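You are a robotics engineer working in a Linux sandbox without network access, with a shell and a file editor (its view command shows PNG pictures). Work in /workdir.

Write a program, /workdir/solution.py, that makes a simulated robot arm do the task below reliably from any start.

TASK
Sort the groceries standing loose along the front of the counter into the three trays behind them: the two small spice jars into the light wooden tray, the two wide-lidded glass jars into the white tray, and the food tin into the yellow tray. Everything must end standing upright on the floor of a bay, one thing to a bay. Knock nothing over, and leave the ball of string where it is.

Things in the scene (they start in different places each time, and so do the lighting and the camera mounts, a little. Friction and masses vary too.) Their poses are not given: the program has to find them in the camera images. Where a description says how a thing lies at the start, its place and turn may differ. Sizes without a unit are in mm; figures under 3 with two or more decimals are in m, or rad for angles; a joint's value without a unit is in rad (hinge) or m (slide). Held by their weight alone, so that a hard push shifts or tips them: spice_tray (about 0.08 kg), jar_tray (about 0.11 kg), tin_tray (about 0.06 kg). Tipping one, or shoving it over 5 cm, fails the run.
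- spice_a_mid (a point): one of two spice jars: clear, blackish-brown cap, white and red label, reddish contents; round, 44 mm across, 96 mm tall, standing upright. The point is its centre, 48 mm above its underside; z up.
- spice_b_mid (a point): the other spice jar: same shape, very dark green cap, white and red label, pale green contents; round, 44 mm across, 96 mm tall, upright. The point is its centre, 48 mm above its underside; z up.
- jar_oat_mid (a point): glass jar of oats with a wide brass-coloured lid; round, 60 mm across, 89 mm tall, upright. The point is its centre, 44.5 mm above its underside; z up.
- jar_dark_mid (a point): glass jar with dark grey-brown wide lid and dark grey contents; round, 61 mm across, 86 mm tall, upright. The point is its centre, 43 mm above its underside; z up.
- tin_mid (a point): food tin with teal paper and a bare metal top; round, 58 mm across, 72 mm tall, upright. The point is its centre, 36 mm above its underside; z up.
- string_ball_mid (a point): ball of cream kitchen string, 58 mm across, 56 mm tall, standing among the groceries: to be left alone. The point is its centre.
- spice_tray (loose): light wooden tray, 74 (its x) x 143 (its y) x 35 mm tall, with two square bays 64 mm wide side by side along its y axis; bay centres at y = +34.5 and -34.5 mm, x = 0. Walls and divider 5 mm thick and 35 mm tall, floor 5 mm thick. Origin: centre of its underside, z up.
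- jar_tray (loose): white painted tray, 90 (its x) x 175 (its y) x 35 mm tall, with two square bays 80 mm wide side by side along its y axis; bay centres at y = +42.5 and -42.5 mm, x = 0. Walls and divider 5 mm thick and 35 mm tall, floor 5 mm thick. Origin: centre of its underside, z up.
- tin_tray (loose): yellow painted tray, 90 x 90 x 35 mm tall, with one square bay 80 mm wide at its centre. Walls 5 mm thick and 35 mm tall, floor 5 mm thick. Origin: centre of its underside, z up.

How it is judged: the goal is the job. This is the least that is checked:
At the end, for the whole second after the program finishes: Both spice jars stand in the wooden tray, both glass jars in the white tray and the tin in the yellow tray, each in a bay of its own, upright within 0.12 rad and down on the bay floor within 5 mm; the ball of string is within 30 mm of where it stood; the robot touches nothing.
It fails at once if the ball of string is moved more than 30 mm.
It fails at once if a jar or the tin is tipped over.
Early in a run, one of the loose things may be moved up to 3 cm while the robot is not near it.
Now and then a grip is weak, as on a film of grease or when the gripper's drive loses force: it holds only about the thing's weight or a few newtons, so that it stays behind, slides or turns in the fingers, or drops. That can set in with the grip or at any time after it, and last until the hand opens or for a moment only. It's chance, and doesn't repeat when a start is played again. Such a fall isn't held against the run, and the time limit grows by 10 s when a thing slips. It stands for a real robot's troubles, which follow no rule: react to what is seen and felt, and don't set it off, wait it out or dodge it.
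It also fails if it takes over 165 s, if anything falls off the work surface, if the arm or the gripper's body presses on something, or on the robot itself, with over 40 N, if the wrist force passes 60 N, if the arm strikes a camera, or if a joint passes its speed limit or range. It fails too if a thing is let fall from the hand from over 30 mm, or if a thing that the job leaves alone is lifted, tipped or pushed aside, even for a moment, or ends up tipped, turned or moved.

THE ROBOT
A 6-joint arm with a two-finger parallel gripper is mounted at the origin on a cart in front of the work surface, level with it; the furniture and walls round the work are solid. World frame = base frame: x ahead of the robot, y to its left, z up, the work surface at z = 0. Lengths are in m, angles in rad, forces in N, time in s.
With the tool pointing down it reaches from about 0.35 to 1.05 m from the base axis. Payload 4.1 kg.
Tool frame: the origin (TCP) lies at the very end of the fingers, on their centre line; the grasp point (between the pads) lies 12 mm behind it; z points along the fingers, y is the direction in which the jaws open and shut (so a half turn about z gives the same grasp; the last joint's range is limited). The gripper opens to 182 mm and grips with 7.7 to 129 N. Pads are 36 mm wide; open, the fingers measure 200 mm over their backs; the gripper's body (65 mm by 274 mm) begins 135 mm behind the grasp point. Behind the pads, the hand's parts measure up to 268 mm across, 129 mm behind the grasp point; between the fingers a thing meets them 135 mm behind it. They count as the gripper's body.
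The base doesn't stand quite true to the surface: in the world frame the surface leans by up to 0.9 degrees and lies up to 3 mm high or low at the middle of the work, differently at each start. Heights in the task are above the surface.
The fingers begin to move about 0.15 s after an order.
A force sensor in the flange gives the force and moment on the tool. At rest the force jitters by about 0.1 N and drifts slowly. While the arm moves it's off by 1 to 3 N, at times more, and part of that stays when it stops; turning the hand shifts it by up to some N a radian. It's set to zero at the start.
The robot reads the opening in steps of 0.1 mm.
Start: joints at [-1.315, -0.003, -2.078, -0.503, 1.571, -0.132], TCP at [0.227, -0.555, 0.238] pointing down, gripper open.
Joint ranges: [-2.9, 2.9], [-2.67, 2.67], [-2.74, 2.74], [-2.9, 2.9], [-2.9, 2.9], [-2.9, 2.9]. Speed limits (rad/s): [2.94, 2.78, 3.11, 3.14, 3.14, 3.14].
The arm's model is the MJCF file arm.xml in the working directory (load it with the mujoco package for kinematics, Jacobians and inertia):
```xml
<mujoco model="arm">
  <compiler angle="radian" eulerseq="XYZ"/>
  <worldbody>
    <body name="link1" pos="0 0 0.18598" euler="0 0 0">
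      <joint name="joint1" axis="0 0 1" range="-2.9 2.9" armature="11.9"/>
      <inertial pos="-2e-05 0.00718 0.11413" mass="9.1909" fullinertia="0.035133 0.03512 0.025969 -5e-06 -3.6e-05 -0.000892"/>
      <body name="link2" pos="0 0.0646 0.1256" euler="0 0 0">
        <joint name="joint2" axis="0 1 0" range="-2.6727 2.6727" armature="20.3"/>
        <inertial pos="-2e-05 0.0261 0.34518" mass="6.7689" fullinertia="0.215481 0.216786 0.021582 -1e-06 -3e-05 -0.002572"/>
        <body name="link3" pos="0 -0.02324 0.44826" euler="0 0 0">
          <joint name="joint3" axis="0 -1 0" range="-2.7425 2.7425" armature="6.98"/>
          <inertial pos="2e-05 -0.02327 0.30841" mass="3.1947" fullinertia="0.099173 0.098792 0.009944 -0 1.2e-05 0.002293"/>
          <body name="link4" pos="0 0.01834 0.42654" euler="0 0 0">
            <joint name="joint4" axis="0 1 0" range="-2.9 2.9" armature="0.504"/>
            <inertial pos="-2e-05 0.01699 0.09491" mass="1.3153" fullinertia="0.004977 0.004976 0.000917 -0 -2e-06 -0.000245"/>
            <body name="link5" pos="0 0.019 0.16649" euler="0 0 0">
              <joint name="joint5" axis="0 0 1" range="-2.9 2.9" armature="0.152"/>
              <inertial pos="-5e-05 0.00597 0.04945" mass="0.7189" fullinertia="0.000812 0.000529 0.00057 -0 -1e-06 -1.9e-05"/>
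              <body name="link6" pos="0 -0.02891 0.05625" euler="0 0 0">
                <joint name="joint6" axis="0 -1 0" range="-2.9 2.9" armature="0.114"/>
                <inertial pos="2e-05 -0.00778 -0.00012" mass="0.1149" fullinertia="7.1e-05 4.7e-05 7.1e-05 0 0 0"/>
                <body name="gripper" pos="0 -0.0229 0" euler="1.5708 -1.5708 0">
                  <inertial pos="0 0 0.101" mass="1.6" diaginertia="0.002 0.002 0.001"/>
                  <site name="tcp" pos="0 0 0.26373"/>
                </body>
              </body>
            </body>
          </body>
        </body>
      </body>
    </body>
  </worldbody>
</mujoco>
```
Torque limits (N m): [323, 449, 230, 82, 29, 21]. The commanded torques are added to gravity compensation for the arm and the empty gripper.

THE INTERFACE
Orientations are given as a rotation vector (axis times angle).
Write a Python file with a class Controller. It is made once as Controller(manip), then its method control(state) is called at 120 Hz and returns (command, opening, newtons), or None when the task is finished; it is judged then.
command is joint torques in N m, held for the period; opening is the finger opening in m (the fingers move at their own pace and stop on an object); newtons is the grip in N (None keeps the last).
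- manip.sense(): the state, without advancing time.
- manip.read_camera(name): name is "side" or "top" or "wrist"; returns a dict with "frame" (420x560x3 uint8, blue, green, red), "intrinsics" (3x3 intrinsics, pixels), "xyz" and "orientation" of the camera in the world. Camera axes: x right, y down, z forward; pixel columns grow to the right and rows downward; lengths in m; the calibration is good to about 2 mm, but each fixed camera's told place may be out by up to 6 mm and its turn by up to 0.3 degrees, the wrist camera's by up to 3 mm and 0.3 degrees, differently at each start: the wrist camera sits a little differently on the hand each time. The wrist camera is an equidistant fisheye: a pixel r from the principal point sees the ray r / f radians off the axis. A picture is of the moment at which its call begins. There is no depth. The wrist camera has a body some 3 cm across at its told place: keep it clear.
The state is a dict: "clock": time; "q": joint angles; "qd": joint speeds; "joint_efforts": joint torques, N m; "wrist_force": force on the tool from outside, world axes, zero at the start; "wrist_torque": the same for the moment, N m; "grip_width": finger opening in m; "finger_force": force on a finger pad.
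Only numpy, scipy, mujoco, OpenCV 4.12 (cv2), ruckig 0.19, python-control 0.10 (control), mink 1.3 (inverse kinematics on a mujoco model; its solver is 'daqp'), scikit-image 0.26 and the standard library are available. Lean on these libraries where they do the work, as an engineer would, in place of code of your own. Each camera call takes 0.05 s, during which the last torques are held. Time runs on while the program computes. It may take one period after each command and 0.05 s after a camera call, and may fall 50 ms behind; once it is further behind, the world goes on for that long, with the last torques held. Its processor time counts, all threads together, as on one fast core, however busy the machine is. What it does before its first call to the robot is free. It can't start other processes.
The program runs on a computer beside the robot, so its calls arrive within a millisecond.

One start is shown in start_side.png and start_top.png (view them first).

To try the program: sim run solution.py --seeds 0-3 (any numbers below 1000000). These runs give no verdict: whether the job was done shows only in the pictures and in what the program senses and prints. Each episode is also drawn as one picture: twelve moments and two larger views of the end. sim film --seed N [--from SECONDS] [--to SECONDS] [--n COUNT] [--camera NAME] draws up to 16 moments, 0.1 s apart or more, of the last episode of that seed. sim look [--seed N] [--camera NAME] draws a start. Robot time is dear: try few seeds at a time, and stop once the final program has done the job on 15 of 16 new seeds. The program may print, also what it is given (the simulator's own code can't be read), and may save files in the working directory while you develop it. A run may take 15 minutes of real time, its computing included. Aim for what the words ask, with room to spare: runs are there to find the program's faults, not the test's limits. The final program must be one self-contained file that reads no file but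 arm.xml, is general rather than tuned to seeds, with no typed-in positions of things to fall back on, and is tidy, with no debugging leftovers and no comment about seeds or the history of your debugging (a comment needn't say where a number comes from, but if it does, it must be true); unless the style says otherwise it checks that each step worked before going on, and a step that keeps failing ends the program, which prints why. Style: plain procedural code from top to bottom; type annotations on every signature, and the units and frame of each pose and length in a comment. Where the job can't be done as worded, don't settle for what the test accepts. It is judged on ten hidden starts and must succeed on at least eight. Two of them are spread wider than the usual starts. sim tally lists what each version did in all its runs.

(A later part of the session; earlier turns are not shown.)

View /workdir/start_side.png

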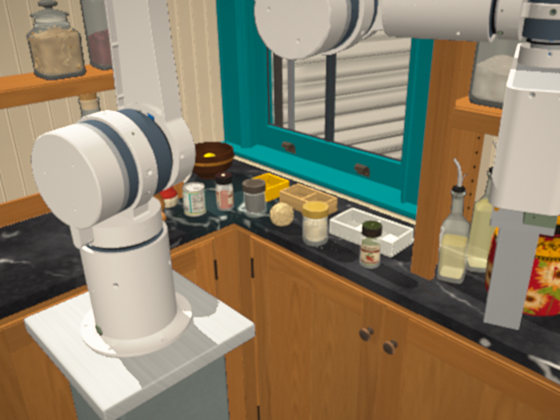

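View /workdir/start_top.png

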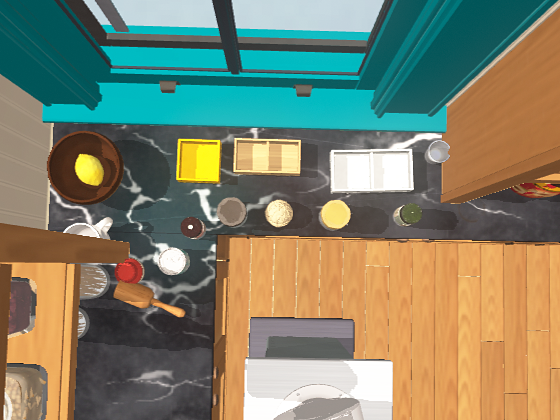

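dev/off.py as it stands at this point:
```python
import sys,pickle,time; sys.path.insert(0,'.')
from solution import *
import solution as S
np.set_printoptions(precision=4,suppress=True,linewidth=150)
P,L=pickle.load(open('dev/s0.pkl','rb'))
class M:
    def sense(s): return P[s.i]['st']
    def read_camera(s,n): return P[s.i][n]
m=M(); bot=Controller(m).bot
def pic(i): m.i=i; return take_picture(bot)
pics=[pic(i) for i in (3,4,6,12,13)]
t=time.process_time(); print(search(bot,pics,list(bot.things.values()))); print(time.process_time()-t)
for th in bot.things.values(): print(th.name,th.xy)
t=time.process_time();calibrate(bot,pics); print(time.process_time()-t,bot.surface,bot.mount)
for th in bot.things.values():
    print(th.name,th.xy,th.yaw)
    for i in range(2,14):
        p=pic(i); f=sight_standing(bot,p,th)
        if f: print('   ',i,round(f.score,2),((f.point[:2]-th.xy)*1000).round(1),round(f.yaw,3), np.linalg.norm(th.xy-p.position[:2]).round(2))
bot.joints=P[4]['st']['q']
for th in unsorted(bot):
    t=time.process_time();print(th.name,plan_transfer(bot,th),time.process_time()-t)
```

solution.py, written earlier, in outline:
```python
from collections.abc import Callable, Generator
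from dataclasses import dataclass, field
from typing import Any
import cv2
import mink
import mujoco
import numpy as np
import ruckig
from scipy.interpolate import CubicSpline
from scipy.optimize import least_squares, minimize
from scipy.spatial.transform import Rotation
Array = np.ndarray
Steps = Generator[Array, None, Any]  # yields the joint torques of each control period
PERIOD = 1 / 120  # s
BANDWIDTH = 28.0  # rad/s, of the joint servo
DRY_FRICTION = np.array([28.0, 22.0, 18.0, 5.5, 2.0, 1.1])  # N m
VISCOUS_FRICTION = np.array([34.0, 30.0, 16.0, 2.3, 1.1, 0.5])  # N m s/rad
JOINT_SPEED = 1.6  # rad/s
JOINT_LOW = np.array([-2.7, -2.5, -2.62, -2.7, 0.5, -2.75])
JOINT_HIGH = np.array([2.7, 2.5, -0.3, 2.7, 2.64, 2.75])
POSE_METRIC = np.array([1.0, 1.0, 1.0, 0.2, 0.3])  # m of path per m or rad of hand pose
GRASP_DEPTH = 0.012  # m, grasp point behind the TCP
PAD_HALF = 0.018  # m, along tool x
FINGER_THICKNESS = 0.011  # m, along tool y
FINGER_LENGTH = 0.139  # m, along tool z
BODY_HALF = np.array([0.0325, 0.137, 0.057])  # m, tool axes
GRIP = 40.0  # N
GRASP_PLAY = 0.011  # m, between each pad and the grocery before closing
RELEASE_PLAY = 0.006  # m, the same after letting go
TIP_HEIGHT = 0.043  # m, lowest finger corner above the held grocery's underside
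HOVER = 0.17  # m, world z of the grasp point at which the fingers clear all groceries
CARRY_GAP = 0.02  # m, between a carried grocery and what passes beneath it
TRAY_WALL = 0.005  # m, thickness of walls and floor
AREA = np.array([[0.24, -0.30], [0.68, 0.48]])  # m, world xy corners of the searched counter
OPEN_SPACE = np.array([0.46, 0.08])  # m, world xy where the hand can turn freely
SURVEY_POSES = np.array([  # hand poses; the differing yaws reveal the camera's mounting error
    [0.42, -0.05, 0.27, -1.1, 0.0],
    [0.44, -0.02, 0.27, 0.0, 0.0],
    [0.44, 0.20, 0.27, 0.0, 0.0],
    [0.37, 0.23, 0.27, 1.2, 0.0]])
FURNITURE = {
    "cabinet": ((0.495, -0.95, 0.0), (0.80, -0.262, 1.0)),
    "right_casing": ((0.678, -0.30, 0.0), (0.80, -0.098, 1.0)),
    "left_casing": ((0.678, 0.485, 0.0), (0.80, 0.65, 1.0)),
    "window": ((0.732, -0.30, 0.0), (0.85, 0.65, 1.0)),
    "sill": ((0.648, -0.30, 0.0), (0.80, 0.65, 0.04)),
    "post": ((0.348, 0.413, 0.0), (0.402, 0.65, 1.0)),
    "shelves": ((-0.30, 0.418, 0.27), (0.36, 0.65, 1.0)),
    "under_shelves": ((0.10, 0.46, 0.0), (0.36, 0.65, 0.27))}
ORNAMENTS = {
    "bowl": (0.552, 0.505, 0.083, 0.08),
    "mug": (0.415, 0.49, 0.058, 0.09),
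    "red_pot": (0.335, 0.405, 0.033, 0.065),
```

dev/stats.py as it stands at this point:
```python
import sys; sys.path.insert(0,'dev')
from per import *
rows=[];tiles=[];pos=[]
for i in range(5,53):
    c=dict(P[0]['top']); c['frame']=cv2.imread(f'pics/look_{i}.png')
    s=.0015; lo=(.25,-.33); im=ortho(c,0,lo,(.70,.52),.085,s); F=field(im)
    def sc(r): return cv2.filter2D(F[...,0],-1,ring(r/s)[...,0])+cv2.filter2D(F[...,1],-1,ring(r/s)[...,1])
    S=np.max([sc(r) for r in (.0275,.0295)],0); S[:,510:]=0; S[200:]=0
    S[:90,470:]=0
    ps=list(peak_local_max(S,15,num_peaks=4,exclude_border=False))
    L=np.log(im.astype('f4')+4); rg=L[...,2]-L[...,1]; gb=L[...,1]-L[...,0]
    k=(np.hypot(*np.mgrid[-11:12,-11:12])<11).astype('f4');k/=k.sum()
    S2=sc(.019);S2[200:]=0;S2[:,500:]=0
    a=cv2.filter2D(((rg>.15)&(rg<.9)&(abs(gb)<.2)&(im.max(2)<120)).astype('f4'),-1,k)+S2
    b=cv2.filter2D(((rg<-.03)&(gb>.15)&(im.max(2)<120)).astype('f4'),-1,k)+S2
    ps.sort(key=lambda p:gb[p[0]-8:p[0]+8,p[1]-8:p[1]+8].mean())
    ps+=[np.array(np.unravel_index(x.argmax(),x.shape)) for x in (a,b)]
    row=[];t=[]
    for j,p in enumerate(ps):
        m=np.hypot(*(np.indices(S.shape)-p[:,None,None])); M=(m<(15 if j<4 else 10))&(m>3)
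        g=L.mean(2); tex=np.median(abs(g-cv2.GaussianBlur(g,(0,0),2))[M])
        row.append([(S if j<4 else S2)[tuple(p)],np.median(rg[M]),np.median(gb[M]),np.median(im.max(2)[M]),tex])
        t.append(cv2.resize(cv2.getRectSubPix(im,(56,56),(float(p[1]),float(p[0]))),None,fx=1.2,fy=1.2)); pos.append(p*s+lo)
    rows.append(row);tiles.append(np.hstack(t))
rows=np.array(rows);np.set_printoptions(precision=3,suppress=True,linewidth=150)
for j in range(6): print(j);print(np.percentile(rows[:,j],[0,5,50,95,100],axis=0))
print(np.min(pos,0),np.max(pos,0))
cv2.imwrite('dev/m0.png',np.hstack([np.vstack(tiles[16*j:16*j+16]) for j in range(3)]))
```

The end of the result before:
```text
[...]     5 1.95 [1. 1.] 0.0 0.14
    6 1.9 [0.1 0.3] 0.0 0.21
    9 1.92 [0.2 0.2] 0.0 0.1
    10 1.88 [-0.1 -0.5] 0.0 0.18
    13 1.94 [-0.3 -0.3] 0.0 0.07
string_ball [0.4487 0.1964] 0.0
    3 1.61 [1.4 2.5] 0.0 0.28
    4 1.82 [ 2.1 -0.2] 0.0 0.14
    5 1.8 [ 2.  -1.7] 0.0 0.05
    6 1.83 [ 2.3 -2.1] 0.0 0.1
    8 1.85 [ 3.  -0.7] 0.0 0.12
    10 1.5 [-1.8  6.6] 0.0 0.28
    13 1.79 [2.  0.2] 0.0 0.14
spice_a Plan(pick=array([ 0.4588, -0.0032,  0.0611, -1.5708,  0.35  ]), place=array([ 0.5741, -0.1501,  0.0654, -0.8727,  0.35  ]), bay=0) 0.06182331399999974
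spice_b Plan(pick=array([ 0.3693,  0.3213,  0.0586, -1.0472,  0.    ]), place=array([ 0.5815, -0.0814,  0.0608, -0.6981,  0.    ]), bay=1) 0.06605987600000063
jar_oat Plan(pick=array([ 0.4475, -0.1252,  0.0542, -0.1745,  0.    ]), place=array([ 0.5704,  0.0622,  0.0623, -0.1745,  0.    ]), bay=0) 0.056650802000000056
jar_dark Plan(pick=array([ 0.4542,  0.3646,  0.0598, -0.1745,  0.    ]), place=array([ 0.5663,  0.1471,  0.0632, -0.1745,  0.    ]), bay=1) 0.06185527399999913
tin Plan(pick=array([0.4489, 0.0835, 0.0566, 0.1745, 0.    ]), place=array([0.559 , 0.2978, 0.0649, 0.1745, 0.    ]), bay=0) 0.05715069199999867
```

```bash
cd /workdir; cat >> dev/off.py <<'E'
rng=np.random.default_rng(0);bad=[]
for i in range(3000):
    p=np.array([rng.uniform(.3,.63),rng.uniform(-.2,.4),rng.uniform(.055,.17),rng.uniform(-3,3),rng.choice([0,.17,-.35])])
    r=room(bot,p[None],.08);c=bot.cell;n=len(bot.wanted)
    e=min(1,min(mujoco.mj_geomDistance(c.model,c,a,b,.05,None)/bot.wanted[a] for a in range(n) for b in range(n,c.model.ngeom)))
    if abs(max(e,0)-max(r,0))>.05: bad.append((r,e))
print(len(bad),np.array(bad)[:20])
E
python dev/off.py | tail -21
cat > dev/hook.py <<'E'


import pickle as _pk, time as _tm, builtins as _bi, os as _os
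_Base=Controller
_G={}
def print(*a): _bi.print(f"[{_G['bot'].state['clock']:6.2f}]",*a)
def _wrapgen(name,show=lambda a,r:''):
    f=globals()[name]
    def g(bot,*a):
        t=bot.state['clock']; r=yield from f(bot,*a); _G['ev'].append((name,t,bot.state['clock'],[x.name for x in a if isinstance(x,Thing)]))
        s=show(bot,a,r)
        if s: print(name,s)
        return r
    globals()[name]=g
np.set_printoptions(precision=3,suppress=True,linewidth=200)
_wrapgen('line_up',lambda b,a,r:f"{a[0].name} {r and r.pick} -> {r and r.place} room {r and (round(room(b,r.pick[None],b.opening,a[0]),2),round(room(b,r.place[None],b.opening-.01,a[0]),2))}")
_wrapgen('grasp',lambda b,a,r:'')
_wrapgen('carry',lambda b,a,r:'')
_wrapgen('set_down',lambda b,a,r:f"dz {1000*(b.pose[2]-a[1].place[2]):.1f} slide {1000*a[2]:.0f} w {b.state['grip_width']:.4f}")
_wrapgen('transfer',lambda b,a,r:f"{r} off {1000*min((a[0].xy-bay_centre(b.things[a[0].tray],k) for k in range(len(b.things[a[0].tray].bays))),key=np.linalg.norm).round(4)}")
_cal=calibrate
def calibrate(bot,*a):
    r=_cal(bot,*a); print('surface',bot.surface*1000,'mount',bot.mount*1000,r); return r
_tp=take_picture
def take_picture(bot):
    p=_tp(bot); _G['pics'].append((bot.state['clock'],dict(vars(p)),{n:(t.xy.copy(),t.yaw) for n,t in bot.things.items()},bot.surface.copy())); return p
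_sl=slide_in_hand
def slide_in_hand(bot,th,top):
    r=_sl(bot,th,top); _G['sl'].append((bot.state['clock'],th.name,top,r)); return r
_sg=sight
def sight(p,th,near,*a,**k):
    r=_sg(p,th,near,*a,**k); _G['sg'].append((_G['bot'].state['clock'],th.name,near.copy(),a[:2],len(a)>2,r and (r.score,r.point,r.yaw)))
    if len(a)>2 and r is None: print('tray unseen while holding')
    if r and _G['bot'].mount.any() and np.linalg.norm(r.point[:2]-near)>.004: print('  moved?',th.name,((r.point[:2]-near)*1000).round(1),round(r.score,2))
    return r
class Controller(_Base):
    def __init__(s,m):
        super().__init__(m); _G.update(bot=s.bot,pics=[],ev=[],log=[],sl=[],sg=[],top=[]); s.m=m
    def control(s,st):
        if not _G['top']: _G['top'].append(s.m.read_camera('top'))
        r=super().control(st); b=s.bot
        _G['log'].append(np.r_[st['clock'],st['q']-b.joints,st['wrist_force'],st['wrist_torque'],st['grip_width'],st['finger_force'],b.opening,b.pose])
        if r is None:
            n=f"/workdir/dev/runs/r{int(_tm.time()*1000)%100000000}.pkl"; print(n); _G['top'].append(s.m.read_camera('top'))
            _pk.dump({k:v for k,v in _G.items() if k!='bot'},open(n,'wb'))
        return r
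E
mkdir -p dev/runs; cat > dev/run.sh <<'E'
cd /workdir; cat solution.py dev/hook.py > dev/logged.py; sim run dev/logged.py --seeds $1
E
bash dev/run.sh 0
```

```text
tin Plan(pick=array([0.4489, 0.0835, 0.0566, 0.1745, 0.    ]), place=array([0.559 , 0.2978, 0.0649, 0.1745, 0.    ]), bay=0) 0.05789788300000076
117 [[ -0.6264   0.4417]
 [  1.       0.    ]
 [  1.       0.    ]
 [  1.       0.    ]
 [  0.6457   0.    ]
 [  1.       0.    ]
 [  0.6395   0.    ]
 [  1.       0.    ]
 [  0.7953   0.    ]
 [  0.3392   0.    ]
 [  0.962    0.    ]
 [  1.       0.    ]
 [ -3.6458   1.    ]
 [  1.       0.    ]
 [  0.2091   0.    ]
 [  0.2481   0.    ]
 [  0.5371   0.    ]
 [-20.5501   0.7817]
 [  0.1281   0.    ]
 [  0.8459   0.    ]]
seed 0: ran (82.29 s, 6.62 s of it while the program computed)
  peaks (forces smoothed over 0.04 s; joint_speed as a share of its limit): {'wrist_N': 5.54, 'joint_speed': 0.51}
  printed:
    [  6.38] surface [ 1.441  5.012 12.94 ] mount [ 0.659 -1.066  0.411  1.072  1.341  3.719] None
    [ 12.47] line_up spice_a [ 0.458 -0.004  0.061 -1.571  0.35 ] -> [ 0.575 -0.151  0.064 -0.873  0.35 ] room (1.0, 1.0)
    [ 17.52] tray unseen while holding
    [ 19.18] set_down dz -0.1 slide 0 w 0.0417
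    [ 20.77] transfer True off [-0.5 -1.6]
    [ 22.54]   moved? string_ball [-0.4  4.3] 1.9
    [ 22.54] line_up tin [0.449 0.083 0.056 0.    0.   ] -> [0.559 0.297 0.065 0.    0.   ] room (1.0, 1.0)
    [ 30.00] set_down dz -1.7 slide 2 w 0.0568
    [ 31.58] transfer True off [ 0.3 -0.9]
    [ 33.77] line_up jar_oat [ 0.446 -0.126  0.054 -0.175  0.   ] -> [ 0.573  0.062  0.062 -0.175  0.   ] room (1.0, 1.0)
    [ 36.25]   moved? jar_oat [6.4 0.5] 1.73
    [ 40.81] set_down dz -1.7 slide 0 w 0.0578
    [ 42.42] transfer True off [ 3.4 -1.5]
    [ 44.35]   moved? string_ball [-0.1 -4.2] 1.71
    [ 44.35] line_up jar_dark [ 0.453  0.365  0.06  -0.698  0.   ] -> [ 0.568  0.145  0.063 -0.698  0.   ] room (0.84, 1.0)
    [ 46.88]   moved? jar_dark [ 6.8 -5. ] 1.33
    [ 47.36] jar_dark did not come up with the hand
    [ 49.77] transfer True off [-115.7  218.8]
    [ 51.09] line_up spice_b [ 0.368  0.321  0.059 -1.047  0.   ] -> [ 0.582 -0.083  0.06  -0.873  0.   ] room (1.0, 0.65)
    [ 53.62]   moved? spice_b [ 1.7 -5.9] 2.13
    [ 60.04] set_down dz 0.5 slide 8 w 0.0417
    [ 61.66] transfer True off [-0.4 -0.7]
    [ 63.83] line_up jar_dark [ 0.453  0.364  0.06  -0.698  0.   ] -> [ 0.568  0.145  0.063 -0.698  0.   ] room (0.84, 1.0)
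    [ 66.31]   moved? jar_dark [ 6.7 -5.5] 1.32
    [ 66.78] jar_dark did not come up with the hand
    [ 69.16] transfer True off [-115.9  218.4]
    [ 69.72] line_up jar_dark [ 0.452  0.364  0.06  -0.698  0.   ] -> [ 0.568  0.145  0.063 -0.698  0.   ] room (0.85, 1.0)
    [ 72.01]   moved? jar_dark [ 6.7 -5.4] 1.31
    [ 72.48] jar_dark did not come up with the hand
    [ 74.86] transfer True off [-116.1  218.2]
    [ 75.40] line_up jar_dark [ 0.452  0.364  0.06  -0.698  0.   ] -> [ 0.568  0.145  0.063 -0.698  0.   ] room (0.84, 1.0)
    [ 77.80]   moved? jar_dark [ 6.7 -5.4] 1.32
    [ 78.28] jar_dark did not come up with the hand
    [ 80.65] transfer True off [-116.3  218.1]
    [ 80.65] stopped: jar_dark is not in its bay after 4 tries
    [ 80.65] /workdir/dev/runs/r22071051.pkl
seed 0 drawn, picture: /workdir/pics/film_3_0.png
1 run
```

```bash
cd /workdir; cat > dev/inhand.py <<'E'
import sys,pickle; sys.path.insert(0,'.')
from solution import *
G=pickle.load(open(sys.argv[1],'rb')); T=list_things()
ims=[]
for name in dict.fromkeys(s[1] for s in G['sl']):
    S=[s for s in G['sl'] if s[1]==name]; print(name,[round(s[3]*1000) for s in S])
    row=[]
    for k in np.linspace(0,len(S)-1,4).astype(int):
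        t,_,top,r=S[k]; p=Picture(**[x for x in G['pics'] if x[0]==t][-1][1])
        im=cv2.resize(p.frame[170:300,170:370],None,fx=2.2,fy=2.2,interpolation=cv2.INTER_CUBIC)
        c=p.tcp+p.tool@top; pts=outline(T[name])[0][::6]
        for u in project(p,np.c_[pts,np.zeros(len(pts))]+c-(0,0,r)): cv2.circle(im,tuple(((u-170+.5)*2.2).astype(int)),1,(255,0,255),-1)
        cv2.putText(im,f'{t:.1f} {r*1000:.0f}',(5,15),0,.5,(0,255,0)); row.append(im)
    ims.append(np.hstack(row))
cv2.imwrite('dev/m0.png',np.vstack(ims))
E
python dev/inhand.py dev/runs/r22071051.pkl
```

View /workdir/dev/m0.png

View /workdir/pics/film_3_0.png

```text
spice_a [-4, -4, -4, -4, -4, -4, -4, -4, 0, 0, 0, 0]
tin [2, 2, 2, 2, 2, 2, 2, 2, 4, 2, 2, 4, 2]
jar_oat [0, 0, 2, 2, 2, 2, 2, 0, 0, 0, 0, 0]
jar_dark [6, 20, 22, 22]
spice_b [4, 6, 4, 6, 6, 4, 0, 4, 4, 4, 4, 0, 0, 6, 4, 6, 8]
```

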